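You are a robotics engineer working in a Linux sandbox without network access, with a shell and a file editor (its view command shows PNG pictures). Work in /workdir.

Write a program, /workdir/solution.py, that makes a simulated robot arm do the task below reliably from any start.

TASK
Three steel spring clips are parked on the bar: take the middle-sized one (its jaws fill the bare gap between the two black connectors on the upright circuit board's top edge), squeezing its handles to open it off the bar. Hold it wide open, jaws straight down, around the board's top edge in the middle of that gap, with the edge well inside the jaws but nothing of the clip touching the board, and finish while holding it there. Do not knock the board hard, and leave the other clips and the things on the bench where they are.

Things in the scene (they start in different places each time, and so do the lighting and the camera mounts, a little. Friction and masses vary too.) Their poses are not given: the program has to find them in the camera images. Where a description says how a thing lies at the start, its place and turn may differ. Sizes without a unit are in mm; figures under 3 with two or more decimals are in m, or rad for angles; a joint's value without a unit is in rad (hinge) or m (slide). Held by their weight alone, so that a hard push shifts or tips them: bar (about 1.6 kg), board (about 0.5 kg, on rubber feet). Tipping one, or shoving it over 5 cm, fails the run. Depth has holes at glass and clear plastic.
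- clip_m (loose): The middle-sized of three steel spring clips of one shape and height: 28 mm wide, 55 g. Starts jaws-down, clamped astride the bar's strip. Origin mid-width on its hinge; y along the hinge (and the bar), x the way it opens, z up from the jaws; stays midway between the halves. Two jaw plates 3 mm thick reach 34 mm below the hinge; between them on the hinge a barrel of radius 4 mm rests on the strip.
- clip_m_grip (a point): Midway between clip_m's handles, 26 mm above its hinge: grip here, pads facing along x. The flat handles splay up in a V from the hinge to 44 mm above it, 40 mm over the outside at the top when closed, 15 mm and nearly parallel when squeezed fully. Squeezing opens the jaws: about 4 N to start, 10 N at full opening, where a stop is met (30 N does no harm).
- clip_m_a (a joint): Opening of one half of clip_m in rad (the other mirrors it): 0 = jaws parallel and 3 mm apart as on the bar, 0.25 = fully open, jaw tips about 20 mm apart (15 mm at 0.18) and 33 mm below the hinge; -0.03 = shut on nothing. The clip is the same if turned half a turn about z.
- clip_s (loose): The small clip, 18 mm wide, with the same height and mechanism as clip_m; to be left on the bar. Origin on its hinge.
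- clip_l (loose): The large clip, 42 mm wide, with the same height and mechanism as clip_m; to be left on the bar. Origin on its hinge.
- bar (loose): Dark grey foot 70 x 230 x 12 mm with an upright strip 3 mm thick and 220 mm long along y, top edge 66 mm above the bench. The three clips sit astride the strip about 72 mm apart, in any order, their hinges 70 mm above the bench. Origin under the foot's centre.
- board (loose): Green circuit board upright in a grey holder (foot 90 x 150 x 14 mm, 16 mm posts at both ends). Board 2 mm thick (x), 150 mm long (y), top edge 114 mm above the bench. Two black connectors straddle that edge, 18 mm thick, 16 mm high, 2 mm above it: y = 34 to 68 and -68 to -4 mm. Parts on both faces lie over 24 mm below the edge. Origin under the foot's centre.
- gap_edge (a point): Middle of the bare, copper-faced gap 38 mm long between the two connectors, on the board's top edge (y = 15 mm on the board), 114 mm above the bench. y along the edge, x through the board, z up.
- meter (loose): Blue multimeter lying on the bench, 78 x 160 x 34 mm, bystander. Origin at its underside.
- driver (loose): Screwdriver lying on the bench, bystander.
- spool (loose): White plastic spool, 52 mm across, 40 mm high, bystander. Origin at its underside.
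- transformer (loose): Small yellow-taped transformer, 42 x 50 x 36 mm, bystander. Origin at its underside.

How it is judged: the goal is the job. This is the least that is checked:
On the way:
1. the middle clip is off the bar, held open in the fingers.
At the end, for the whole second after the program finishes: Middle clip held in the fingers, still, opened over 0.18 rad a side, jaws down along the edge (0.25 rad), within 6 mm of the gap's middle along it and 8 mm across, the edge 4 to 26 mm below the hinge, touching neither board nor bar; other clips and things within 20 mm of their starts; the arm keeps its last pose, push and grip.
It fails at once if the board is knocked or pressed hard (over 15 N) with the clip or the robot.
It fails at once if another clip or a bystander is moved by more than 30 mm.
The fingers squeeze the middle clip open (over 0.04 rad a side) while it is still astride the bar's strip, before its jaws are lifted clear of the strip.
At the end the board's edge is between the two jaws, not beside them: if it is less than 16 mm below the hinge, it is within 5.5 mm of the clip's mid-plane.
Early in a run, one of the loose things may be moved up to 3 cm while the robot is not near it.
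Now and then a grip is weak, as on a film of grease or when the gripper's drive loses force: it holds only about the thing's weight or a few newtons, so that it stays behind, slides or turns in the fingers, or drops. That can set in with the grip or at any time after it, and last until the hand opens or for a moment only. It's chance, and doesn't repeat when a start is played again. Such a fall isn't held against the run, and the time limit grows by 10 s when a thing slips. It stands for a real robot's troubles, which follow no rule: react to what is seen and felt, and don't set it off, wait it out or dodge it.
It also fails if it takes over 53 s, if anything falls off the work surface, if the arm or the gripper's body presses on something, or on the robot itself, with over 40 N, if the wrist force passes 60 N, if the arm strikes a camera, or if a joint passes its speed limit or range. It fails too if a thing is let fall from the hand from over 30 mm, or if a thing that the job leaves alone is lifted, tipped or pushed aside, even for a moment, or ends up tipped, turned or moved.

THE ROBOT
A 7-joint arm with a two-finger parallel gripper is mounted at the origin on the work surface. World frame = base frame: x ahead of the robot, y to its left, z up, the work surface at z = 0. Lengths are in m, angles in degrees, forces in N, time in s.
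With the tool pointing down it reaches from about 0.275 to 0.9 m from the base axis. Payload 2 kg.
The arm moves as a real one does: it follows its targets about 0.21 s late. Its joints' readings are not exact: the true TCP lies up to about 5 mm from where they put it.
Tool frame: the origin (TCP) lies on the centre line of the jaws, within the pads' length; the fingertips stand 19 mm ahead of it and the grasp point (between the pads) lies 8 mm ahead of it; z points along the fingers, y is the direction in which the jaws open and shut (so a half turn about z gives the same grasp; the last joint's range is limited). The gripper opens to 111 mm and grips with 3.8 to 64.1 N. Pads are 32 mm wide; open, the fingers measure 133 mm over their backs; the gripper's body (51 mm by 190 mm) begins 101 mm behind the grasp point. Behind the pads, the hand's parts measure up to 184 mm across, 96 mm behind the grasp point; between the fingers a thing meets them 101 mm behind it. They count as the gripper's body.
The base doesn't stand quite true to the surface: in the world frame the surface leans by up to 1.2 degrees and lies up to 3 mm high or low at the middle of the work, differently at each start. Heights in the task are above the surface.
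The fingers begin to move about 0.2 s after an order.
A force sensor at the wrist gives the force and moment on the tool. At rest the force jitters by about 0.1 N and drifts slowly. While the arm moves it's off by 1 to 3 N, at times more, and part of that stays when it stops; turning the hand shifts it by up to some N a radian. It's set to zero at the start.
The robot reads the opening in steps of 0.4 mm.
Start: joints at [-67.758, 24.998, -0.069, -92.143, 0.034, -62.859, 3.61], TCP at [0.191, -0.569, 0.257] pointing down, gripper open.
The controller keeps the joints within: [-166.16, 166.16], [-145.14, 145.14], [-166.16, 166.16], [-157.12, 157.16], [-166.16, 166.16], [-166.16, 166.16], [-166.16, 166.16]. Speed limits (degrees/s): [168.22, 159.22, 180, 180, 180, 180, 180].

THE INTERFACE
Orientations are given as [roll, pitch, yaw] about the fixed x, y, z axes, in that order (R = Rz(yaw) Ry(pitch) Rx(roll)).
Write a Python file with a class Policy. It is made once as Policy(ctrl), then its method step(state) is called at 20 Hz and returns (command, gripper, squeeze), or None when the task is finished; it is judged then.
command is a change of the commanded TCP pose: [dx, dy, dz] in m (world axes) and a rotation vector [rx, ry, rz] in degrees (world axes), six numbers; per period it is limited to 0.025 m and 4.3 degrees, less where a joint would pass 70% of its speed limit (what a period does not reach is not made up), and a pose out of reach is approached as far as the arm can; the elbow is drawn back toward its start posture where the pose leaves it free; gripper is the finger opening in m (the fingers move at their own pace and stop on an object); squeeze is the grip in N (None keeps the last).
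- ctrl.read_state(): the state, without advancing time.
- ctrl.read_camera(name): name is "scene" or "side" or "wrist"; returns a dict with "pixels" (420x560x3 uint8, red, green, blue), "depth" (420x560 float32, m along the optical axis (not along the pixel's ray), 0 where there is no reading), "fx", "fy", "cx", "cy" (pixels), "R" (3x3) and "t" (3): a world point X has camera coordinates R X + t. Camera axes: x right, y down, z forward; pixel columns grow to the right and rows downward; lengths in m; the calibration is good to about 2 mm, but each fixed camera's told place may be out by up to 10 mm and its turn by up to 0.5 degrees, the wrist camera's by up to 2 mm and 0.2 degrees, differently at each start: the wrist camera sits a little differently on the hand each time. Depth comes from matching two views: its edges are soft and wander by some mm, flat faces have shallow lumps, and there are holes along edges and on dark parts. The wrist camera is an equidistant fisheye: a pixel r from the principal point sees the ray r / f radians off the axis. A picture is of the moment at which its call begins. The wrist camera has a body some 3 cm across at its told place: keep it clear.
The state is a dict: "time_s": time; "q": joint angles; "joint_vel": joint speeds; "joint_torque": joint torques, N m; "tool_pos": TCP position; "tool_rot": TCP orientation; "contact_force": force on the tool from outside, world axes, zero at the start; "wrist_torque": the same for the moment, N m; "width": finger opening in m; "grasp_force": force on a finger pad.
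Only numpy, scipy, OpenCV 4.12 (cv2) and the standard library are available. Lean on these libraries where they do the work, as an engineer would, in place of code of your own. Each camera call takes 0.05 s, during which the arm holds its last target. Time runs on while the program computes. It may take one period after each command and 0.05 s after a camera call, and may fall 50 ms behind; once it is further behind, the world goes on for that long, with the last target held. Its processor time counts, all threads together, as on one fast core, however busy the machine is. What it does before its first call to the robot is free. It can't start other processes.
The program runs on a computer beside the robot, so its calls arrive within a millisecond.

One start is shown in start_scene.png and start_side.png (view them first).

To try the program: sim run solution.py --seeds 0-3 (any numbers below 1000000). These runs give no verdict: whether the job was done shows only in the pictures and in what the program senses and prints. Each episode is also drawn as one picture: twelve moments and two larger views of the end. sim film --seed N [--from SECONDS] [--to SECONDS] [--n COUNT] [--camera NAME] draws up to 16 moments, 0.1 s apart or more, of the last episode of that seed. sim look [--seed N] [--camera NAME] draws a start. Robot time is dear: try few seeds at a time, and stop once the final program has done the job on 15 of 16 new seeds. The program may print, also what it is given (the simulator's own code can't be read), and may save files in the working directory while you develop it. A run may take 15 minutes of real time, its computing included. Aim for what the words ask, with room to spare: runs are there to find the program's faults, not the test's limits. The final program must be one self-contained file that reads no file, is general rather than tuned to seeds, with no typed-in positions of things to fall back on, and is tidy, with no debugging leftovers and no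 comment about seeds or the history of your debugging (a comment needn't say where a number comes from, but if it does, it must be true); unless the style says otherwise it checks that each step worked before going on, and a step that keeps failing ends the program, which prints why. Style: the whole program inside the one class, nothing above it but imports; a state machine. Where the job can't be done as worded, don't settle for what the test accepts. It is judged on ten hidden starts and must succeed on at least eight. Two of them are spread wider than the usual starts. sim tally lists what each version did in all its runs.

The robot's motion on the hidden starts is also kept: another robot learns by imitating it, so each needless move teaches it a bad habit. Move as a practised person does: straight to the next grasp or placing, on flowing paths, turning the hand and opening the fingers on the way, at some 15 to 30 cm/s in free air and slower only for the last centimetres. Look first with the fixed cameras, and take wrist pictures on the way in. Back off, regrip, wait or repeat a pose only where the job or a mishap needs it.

View /workdir/start_scene.png

View /workdir/start_side.png

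```bash
cd /workdir; ls -la; sim --help; sim run --help; sim look --help; sim film --help; nproc; python3 -c "import matplotlib; print(1)"
```

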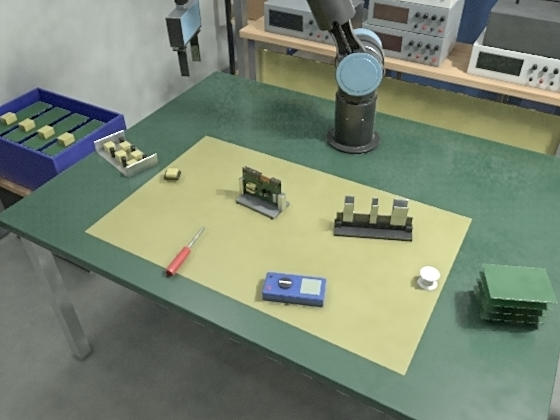

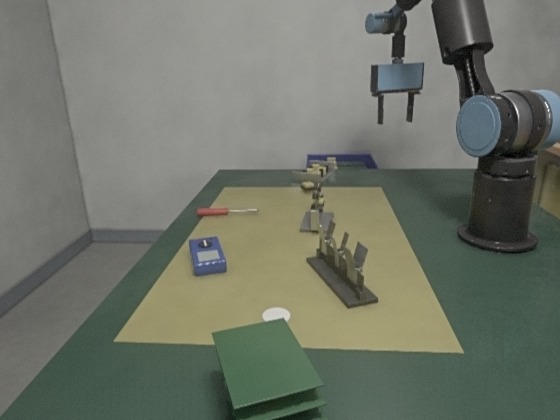

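```text
total 604
drwxr-xr-x  3 agent agent   4096 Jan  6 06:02 .
drwxr-xr-x 23 root  root    4096 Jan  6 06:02 ..
drwxr-xr-x  2 agent agent   4096 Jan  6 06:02 pics
-rw-r--r--  1 agent agent 316203 Jan  1  1970 start_scene.png
-rw-r--r--  1 agent agent 283429 Jan  1  1970 start_side.png
usage: sim [-h] {run,look,film,tally} ...

positional arguments:
  {run,look,film,tally}

options:
  -h, --help            show this help message and exit
usage: sim run [-h] [--seeds SEEDS] [--film] program

positional arguments:
  program

options:
  -h, --help     show this help message and exit
  --seeds SEEDS
  --film
usage: sim look [-h] [--seed SEED] [--camera CAMERA]

options:
  -h, --help       show this help message and exit
  --seed SEED
  --camera CAMERA
usage: sim film [-h] [--seed SEED] [--from START] [--to STOP] [--n N]
                [--camera CAMERA]

options:
  -h, --help       show this help message and exit
  --seed SEED
  --from START
  --to STOP
  --n N
  --camera CAMERA
4
Traceback (most recent call last):
  File "<string>", line 1, in <module>
    import matplotlib; print(1)
    ^^^^^^^^^^^^^^^^^
ModuleNotFoundError: No module named 'matplotlib'
```

```bash
cd /workdir; mkdir -p d; cat > dump.py <<'E'
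import numpy as np, pickle, time, os
class Policy:
    def __init__(s, ctrl):
        s.c=ctrl
    def step(s, st):
        d={n:s.c.read_camera(n) for n in ("scene","side","wrist")}
        d['st']=st
        k=len(os.listdir('/workdir/d'))
        pickle.dump(d,open('/workdir/d/s%d.pkl'%k,'wb'))
        print(k,st)
        for n in ("scene","side","wrist"):
            print(n,{a:b for a,b in d[n].items() if a not in('pixels','depth')}, -np.array(d[n]['R']).T@d[n]['t'])
        return None
E
time sim run dump.py --seeds 0-0; ls d pics; sim look --seed 0 --camera wrist
```

```text
seed 0: ran (1.45 s)
  peaks (forces smoothed over 0.04 s; joint_speed as a share of its limit): {'wrist_N': 0.04, 'joint_speed': 0.0}
  printed:
    0 {'time_s': 0.0, 'q': array([-6.77585324e+01,  2.49976728e+01, -6.30943627e-02, -9.21444473e+01,
            4.17306398e-02, -6.28632565e+01,  3.61130165e+00]), 'joint_vel': array([-0.07022911, -0.02652833, -0.04945629,  0.01435928,  0.08841065,
            0.10220246, -0.00128341]), 'joint_torque': array([-2.44752255e-01, -4.46827850e+01, -2.12816920e+00,  1.53391239e+01,
           -7.33934418e-01,  2.55476266e-02,  1.21100645e-02]), 'tool_pos': array([ 0.19101072, -0.56876041,  0.25745719]), 'tool_rot': array([-1.79989886e+02,  6.00957617e-03, -7.14460545e+01]), 'contact_force': array([0., 0., 0.]), 'wrist_torque': array([-0.00383758, -0.00248229, -0.00577232]), 'grasp_force': 0.0, 'width': 0.111219}
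    scene {'fx': 518.6754202335552, 'fy': 518.6754202335552, 'cx': 281.8070613215236, 'cy': 209.81887231639558, 'R': array([[-0.47332714,  0.88063772,  0.0209435 ],
           [ 0.57388157,  0.3263144 , -0.7511184 ],
           [-0.66829736, -0.34350564, -0.65983522]]), 't': array([ 0.21573783, -0.27397774,  1.94898601])} [1.56184756 0.56890369 1.07570158]
    side {'fx': 425.0300916586576, 'fy': 425.0300916586576, 'cx': 277.5459201853174, 'cy': 212.92540096574822, 'R': array([[-0.99370424, -0.11010405,  0.02071196],
           [-0.05705421,  0.33822123, -0.93933552],
           [ 0.09641942, -0.93460339, -0.34237377]]), 't': array([0.58583145, 0.10269622, 1.15914825])} [0.47623804 1.11311226 0.48119445]
    wrist {'fx': 325.19226210127806, 'fy': 325.19226210127806, 'cx': 281.0035972249325, 'cy': 206.43131677024698, 'R': array([[-9.48216395e-01, -3.17624855e-01,  3.46607783e-04],
           [-3.06222034e-01,  9.14463848e-01,  2.64544770e-01],
           [-8.43429544e-02,  2.50739549e-01, -9.64373343e-01]]), 't': array([0.00243405, 0.5437444 , 0.6015109 ])} [ 0.21954773 -0.64728405  0.4362355 ]
1 run
d:
s0.pkl

pics:
picture: /workdir/pics/look_1.png

real	0m10.788s
user	0m0.056s
sys	0m0.023s
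```

```bash
cd /workdir; for i in 1 2 3 4 5 6 7; do sim run dump.py --seeds $i | grep -E "^ *(scene|side|seed)" | cut -c1-80; done; ls d pics; cat > mont.py <<'E'
import pickle,cv2,numpy as np
rows=[]
for n in ('scene','side'):
    ims=[pickle.load(open(f'd/s{k}.pkl','rb'))[n]['pixels'][...,::-1] for k in range(8)]
    cv2.imwrite(f'm_{n}.png',np.vstack([np.hstack(ims[0:3]),np.hstack(ims[3:6]),np.hstack(ims[5:8])]))
E
python3 mont.py
```

View /workdir/m_scene.png

View /workdir/m_side.png

View /workdir/pics/look_1.png

```text
seed 1: ran (1.45 s)
    scene {'fx': 518.6754202335552, 'fy': 518.6754202335552, 'cx': 281.807061321
    side {'fx': 425.0300916586576, 'fy': 425.0300916586576, 'cx': 277.5459201853
seed 2: ran (1.45 s)
    scene {'fx': 518.6754202335552, 'fy': 518.6754202335552, 'cx': 281.807061321
    side {'fx': 425.0300916586576, 'fy': 425.0300916586576, 'cx': 277.5459201853
seed 3: ran (1.45 s)
    scene {'fx': 518.6754202335552, 'fy': 518.6754202335552, 'cx': 281.807061321
    side {'fx': 425.0300916586576, 'fy': 425.0300916586576, 'cx': 277.5459201853
seed 4: ran (1.45 s)
    scene {'fx': 518.6754202335552, 'fy': 518.6754202335552, 'cx': 281.807061321
    side {'fx': 425.0300916586576, 'fy': 425.0300916586576, 'cx': 277.5459201853
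seed 5: ran (1.45 s)
    scene {'fx': 518.6754202335552, 'fy': 518.6754202335552, 'cx': 281.807061321
    side {'fx': 425.0300916586576, 'fy': 425.0300916586576, 'cx': 277.5459201853
seed 6: ran (1.45 s)
    scene {'fx': 518.6754202335552, 'fy': 518.6754202335552, 'cx': 281.807061321
    side {'fx': 425.0300916586576, 'fy': 425.0300916586576, 'cx': 277.5459201853
seed 7: ran (1.45 s)
    scene {'fx': 518.6754202335552, 'fy': 518.6754202335552, 'cx': 281.807061321
    side {'fx': 425.0300916586576, 'fy': 425.0300916586576, 'cx': 277.5459201853
d:
s0.pkl
s1.pkl
s2.pkl
s3.pkl
s4.pkl
s5.pkl
s6.pkl
s7.pkl

pics:
look_1.png
```

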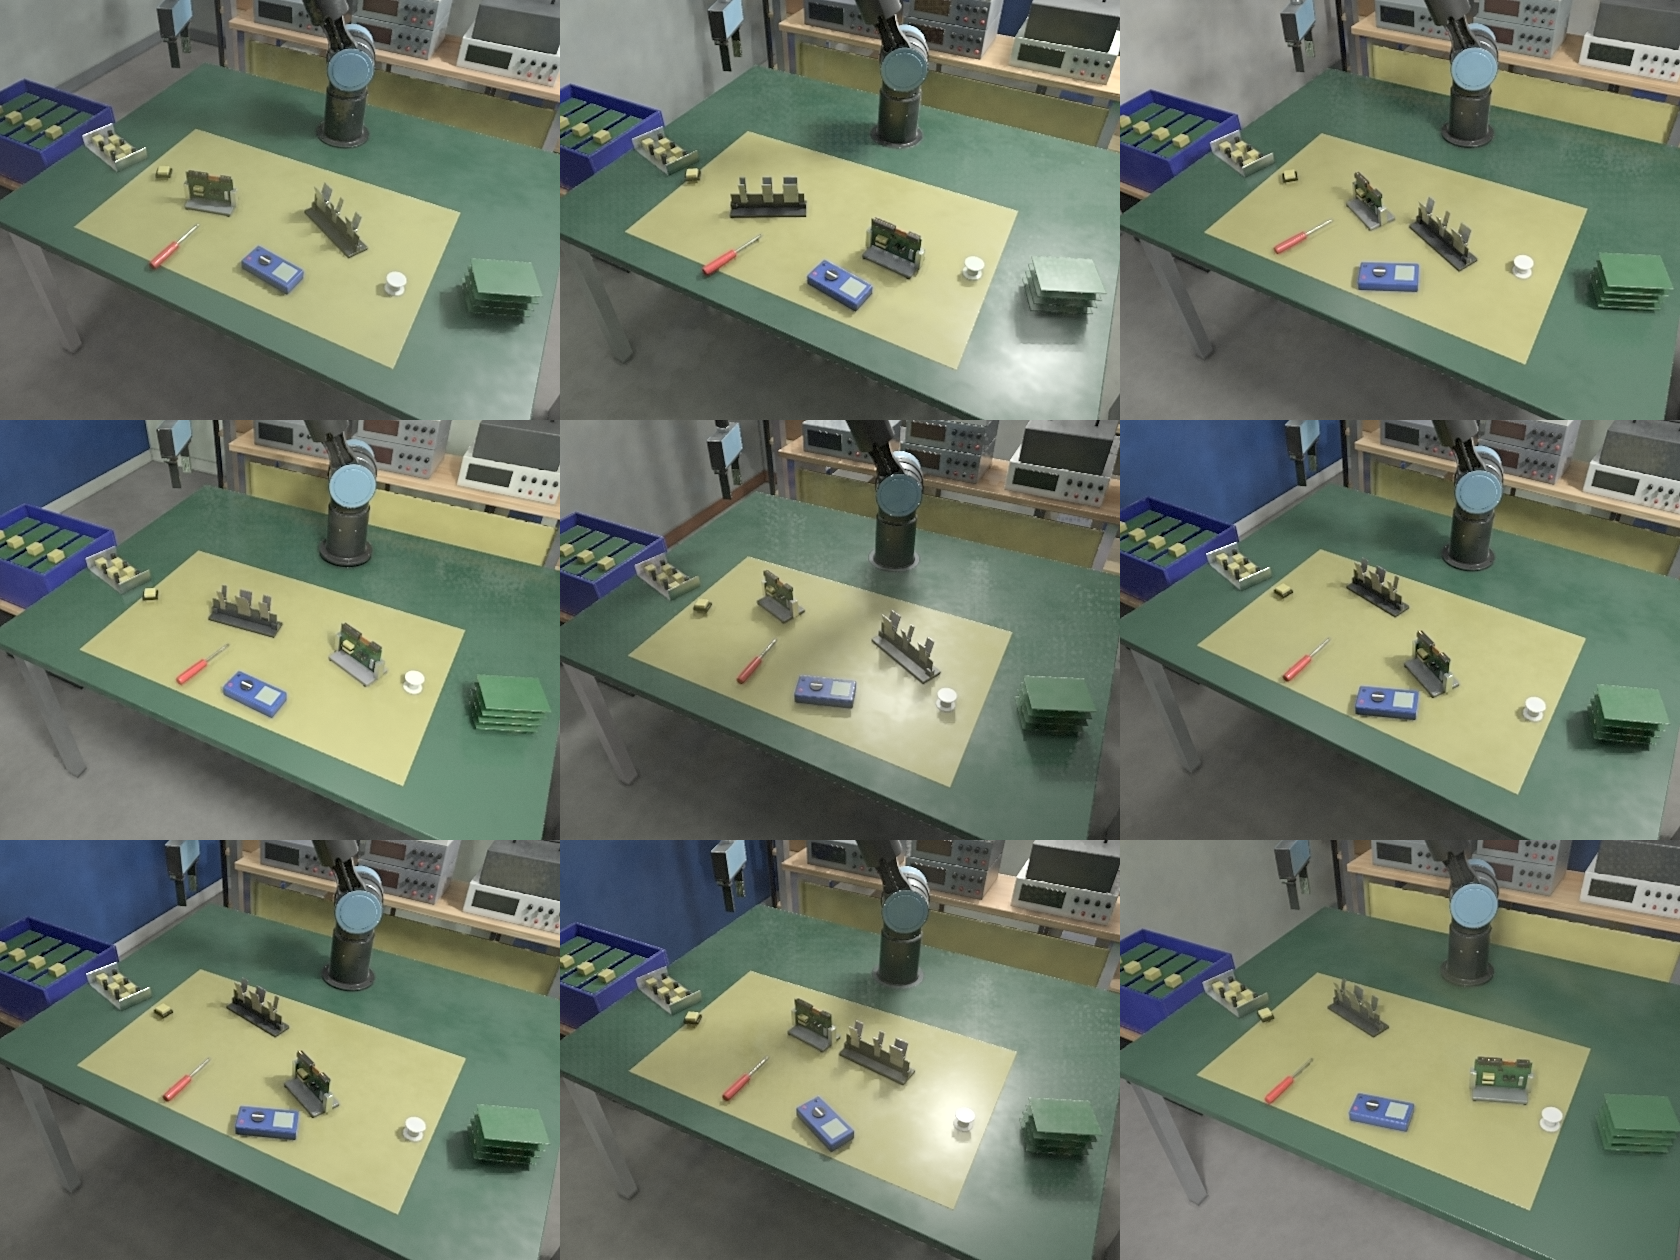

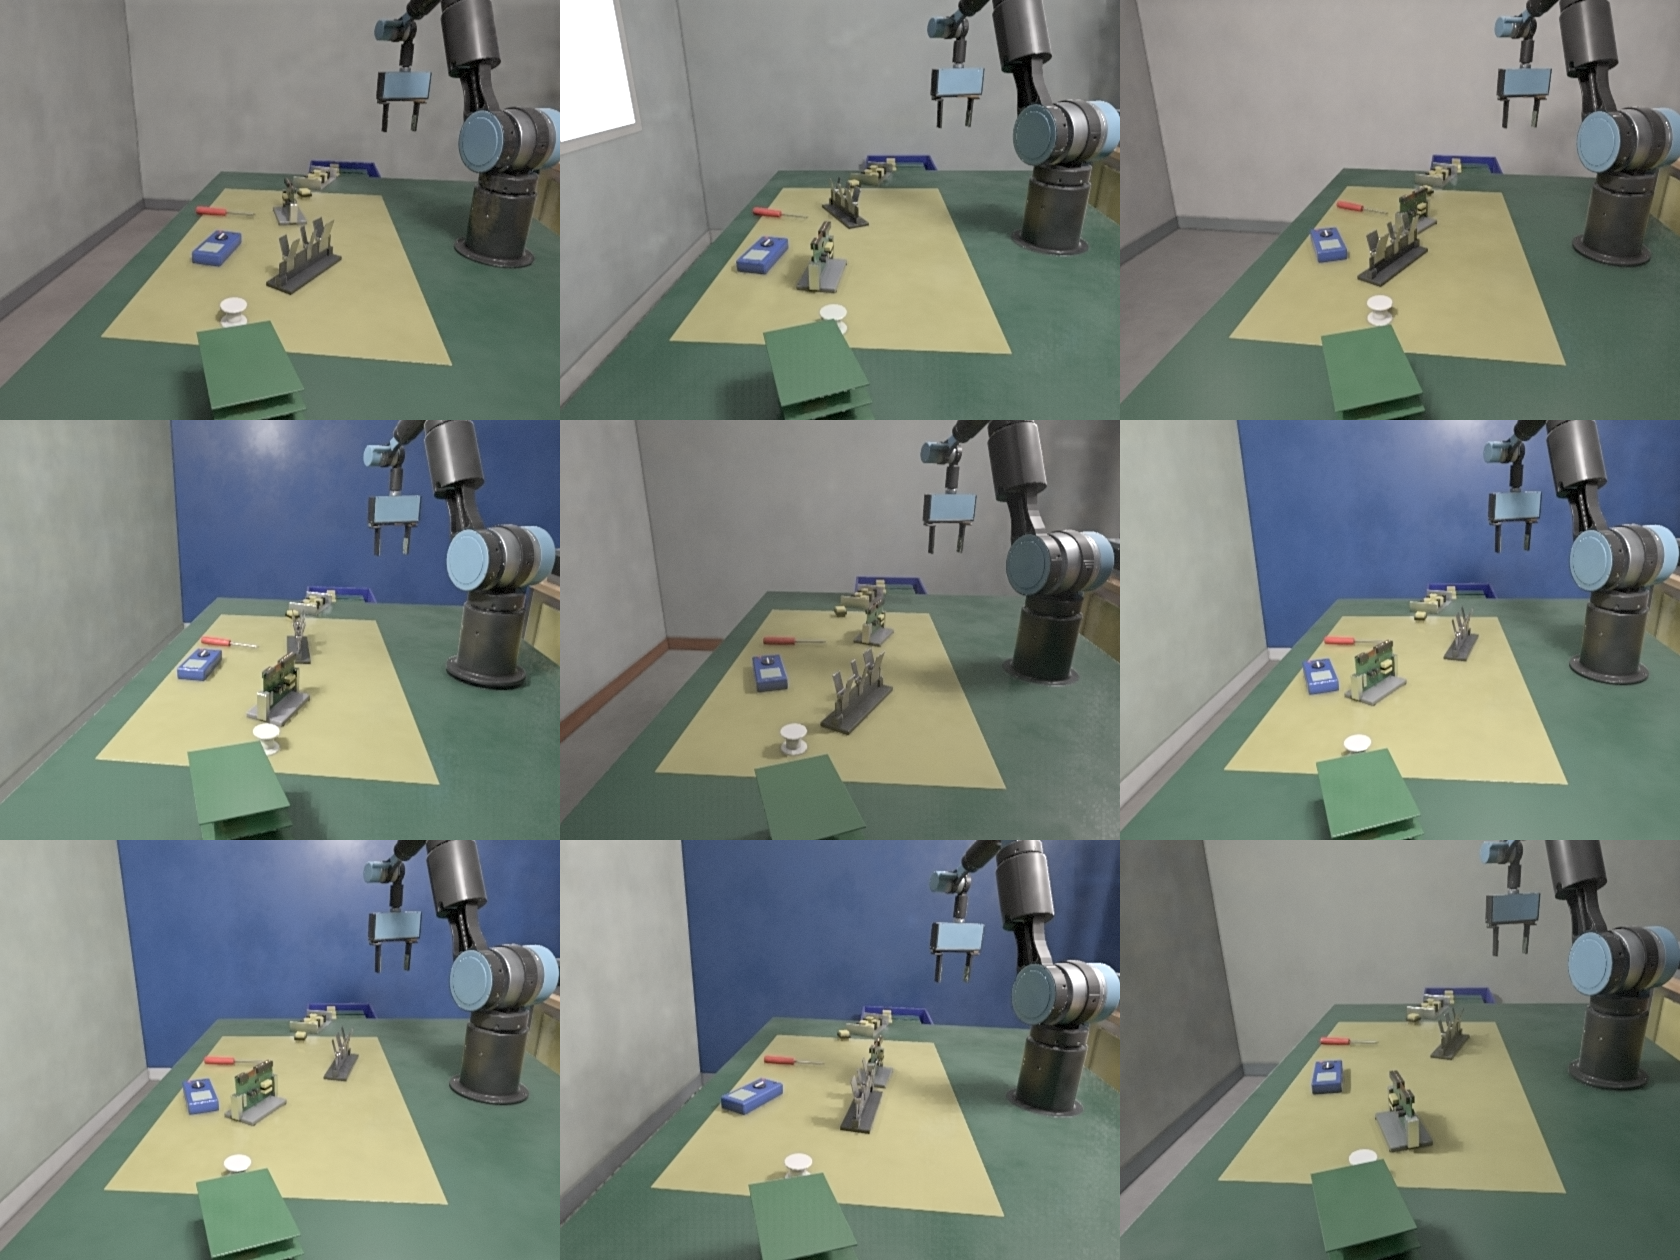

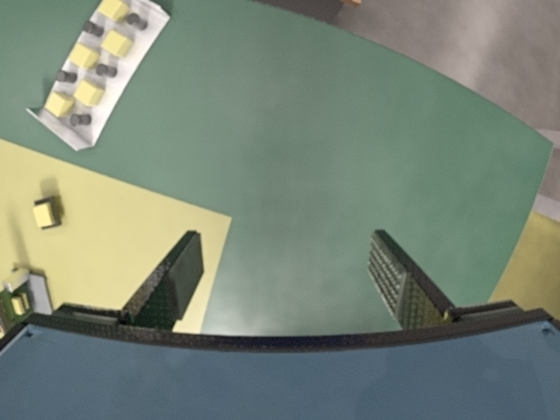

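```bash
cd /workdir; cat > lib.py <<'E'
import pickle,cv2,numpy as np
def cloud(c,fish=False):
    v,u=np.mgrid[:420,:560]
    x=(u-c['cx'])/c['fx'];y=(v-c['cy'])/c['fy']
    if fish:
        r=np.hypot(x,y)+1e-9;k=np.tan(np.minimum(r,1.5))/r;x=x*k;y=y*k
    d=c['depth']
    P=np.stack([x*d,y*d,d],-1)
    W=(P-c['t'])@c['R']
    return W,d>0
def plane(P):
    m=np.abs(P[:,2])<0.04
    for th in (0.02,0.01,0.006,0.004):
        A=np.c_[P[m,:2],np.ones(m.sum())];c=np.linalg.lstsq(A,P[m,2],rcond=None)[0]
        h=P[:,2]-P[:,:2]@c[:2]-c[2];m=np.abs(h)<th
    return c,h
E
cat > hm.py <<'E'
from lib import *
ims=[]
for k in range(8):
    d=pickle.load(open(f'd/s{k}.pkl','rb'));row=[]
    for n in('scene','side'):
        W,ok=cloud(d[n]);P=W[ok];P=P[(P[:,0]>.2)&(P[:,0]<.85)&(abs(P[:,1])<.5)]
        c,h=plane(P);print(k,n,c.round(4),h[abs(h)<.01].std())
        im=np.zeros((325,500),np.uint8);o=np.argsort(h)
        im[((P[o,0]-.2)*500).astype(int),((P[o,1]+.5)*500).astype(int)]=np.clip(h[o]/.13*235+20,1,255)
        row.append(cv2.applyColorMap(im,cv2.COLORMAP_TURBO))
    ims.append(np.hstack(row))
cv2.imwrite('m.png',np.vstack([np.hstack(ims[i:i+2]) for i in range(0,8,2)]))
d=pickle.load(open(f'd/s0.pkl','rb'))
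c=d['scene'];W,ok=cloud(c)
a=c['pixels'][150:280,160:400,::-1];b=cv2.applyColorMap(np.where(ok,np.clip(W[...,2]/.13*235+20,1,255),0).astype(np.uint8),cv2.COLORMAP_TURBO)[150:280,160:400]
cv2.imwrite('m2.png',cv2.resize(np.vstack([a,b]),None,fx=5,fy=5,interpolation=0))
E
python3 hm.py
```

View /workdir/m.png

View /workdir/m2.png

```text
0 scene [-0.0055  0.0171  0.012 ] 0.0037967417471178044
0 side [-0.0079  0.015  -0.0026] 0.0024738766817702477
1 scene [-0.0144  0.0034  0.0024] 0.0036618305557260702
1 side [-0.0182 -0.0034  0.01  ] 0.0024604028319863734
2 scene [ 0.0038  0.0213 -0.0068] 0.0038667438741544296
2 side [ 0.0121  0.0175 -0.0134] 0.0024777209124202354
3 scene [ 0.0234  0.0048 -0.0236] 0.003732426987470391
3 side [ 0.0223 -0.0041 -0.0059] 0.0025084290573616505
4 scene [-0.0161 -0.0032  0.0194] 0.0036985329423188658
4 side [-0.0163 -0.0011  0.0029] 0.0025524354119124894
5 scene [-0.0049  0.0146  0.0032] 0.0036405650757561194
5 side [ 0.0011  0.0208 -0.0019] 0.0024321315008209903
6 scene [-0.0115  0.0045  0.0116] 0.003636776860963713
6 side [-0.007   0.0013  0.0126] 0.0024810882825516407
7 scene [0.0032 0.0179 0.001 ] 0.00374066957938013
7 side [ 0.01    0.016  -0.0009] 0.0024632757823417183
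```

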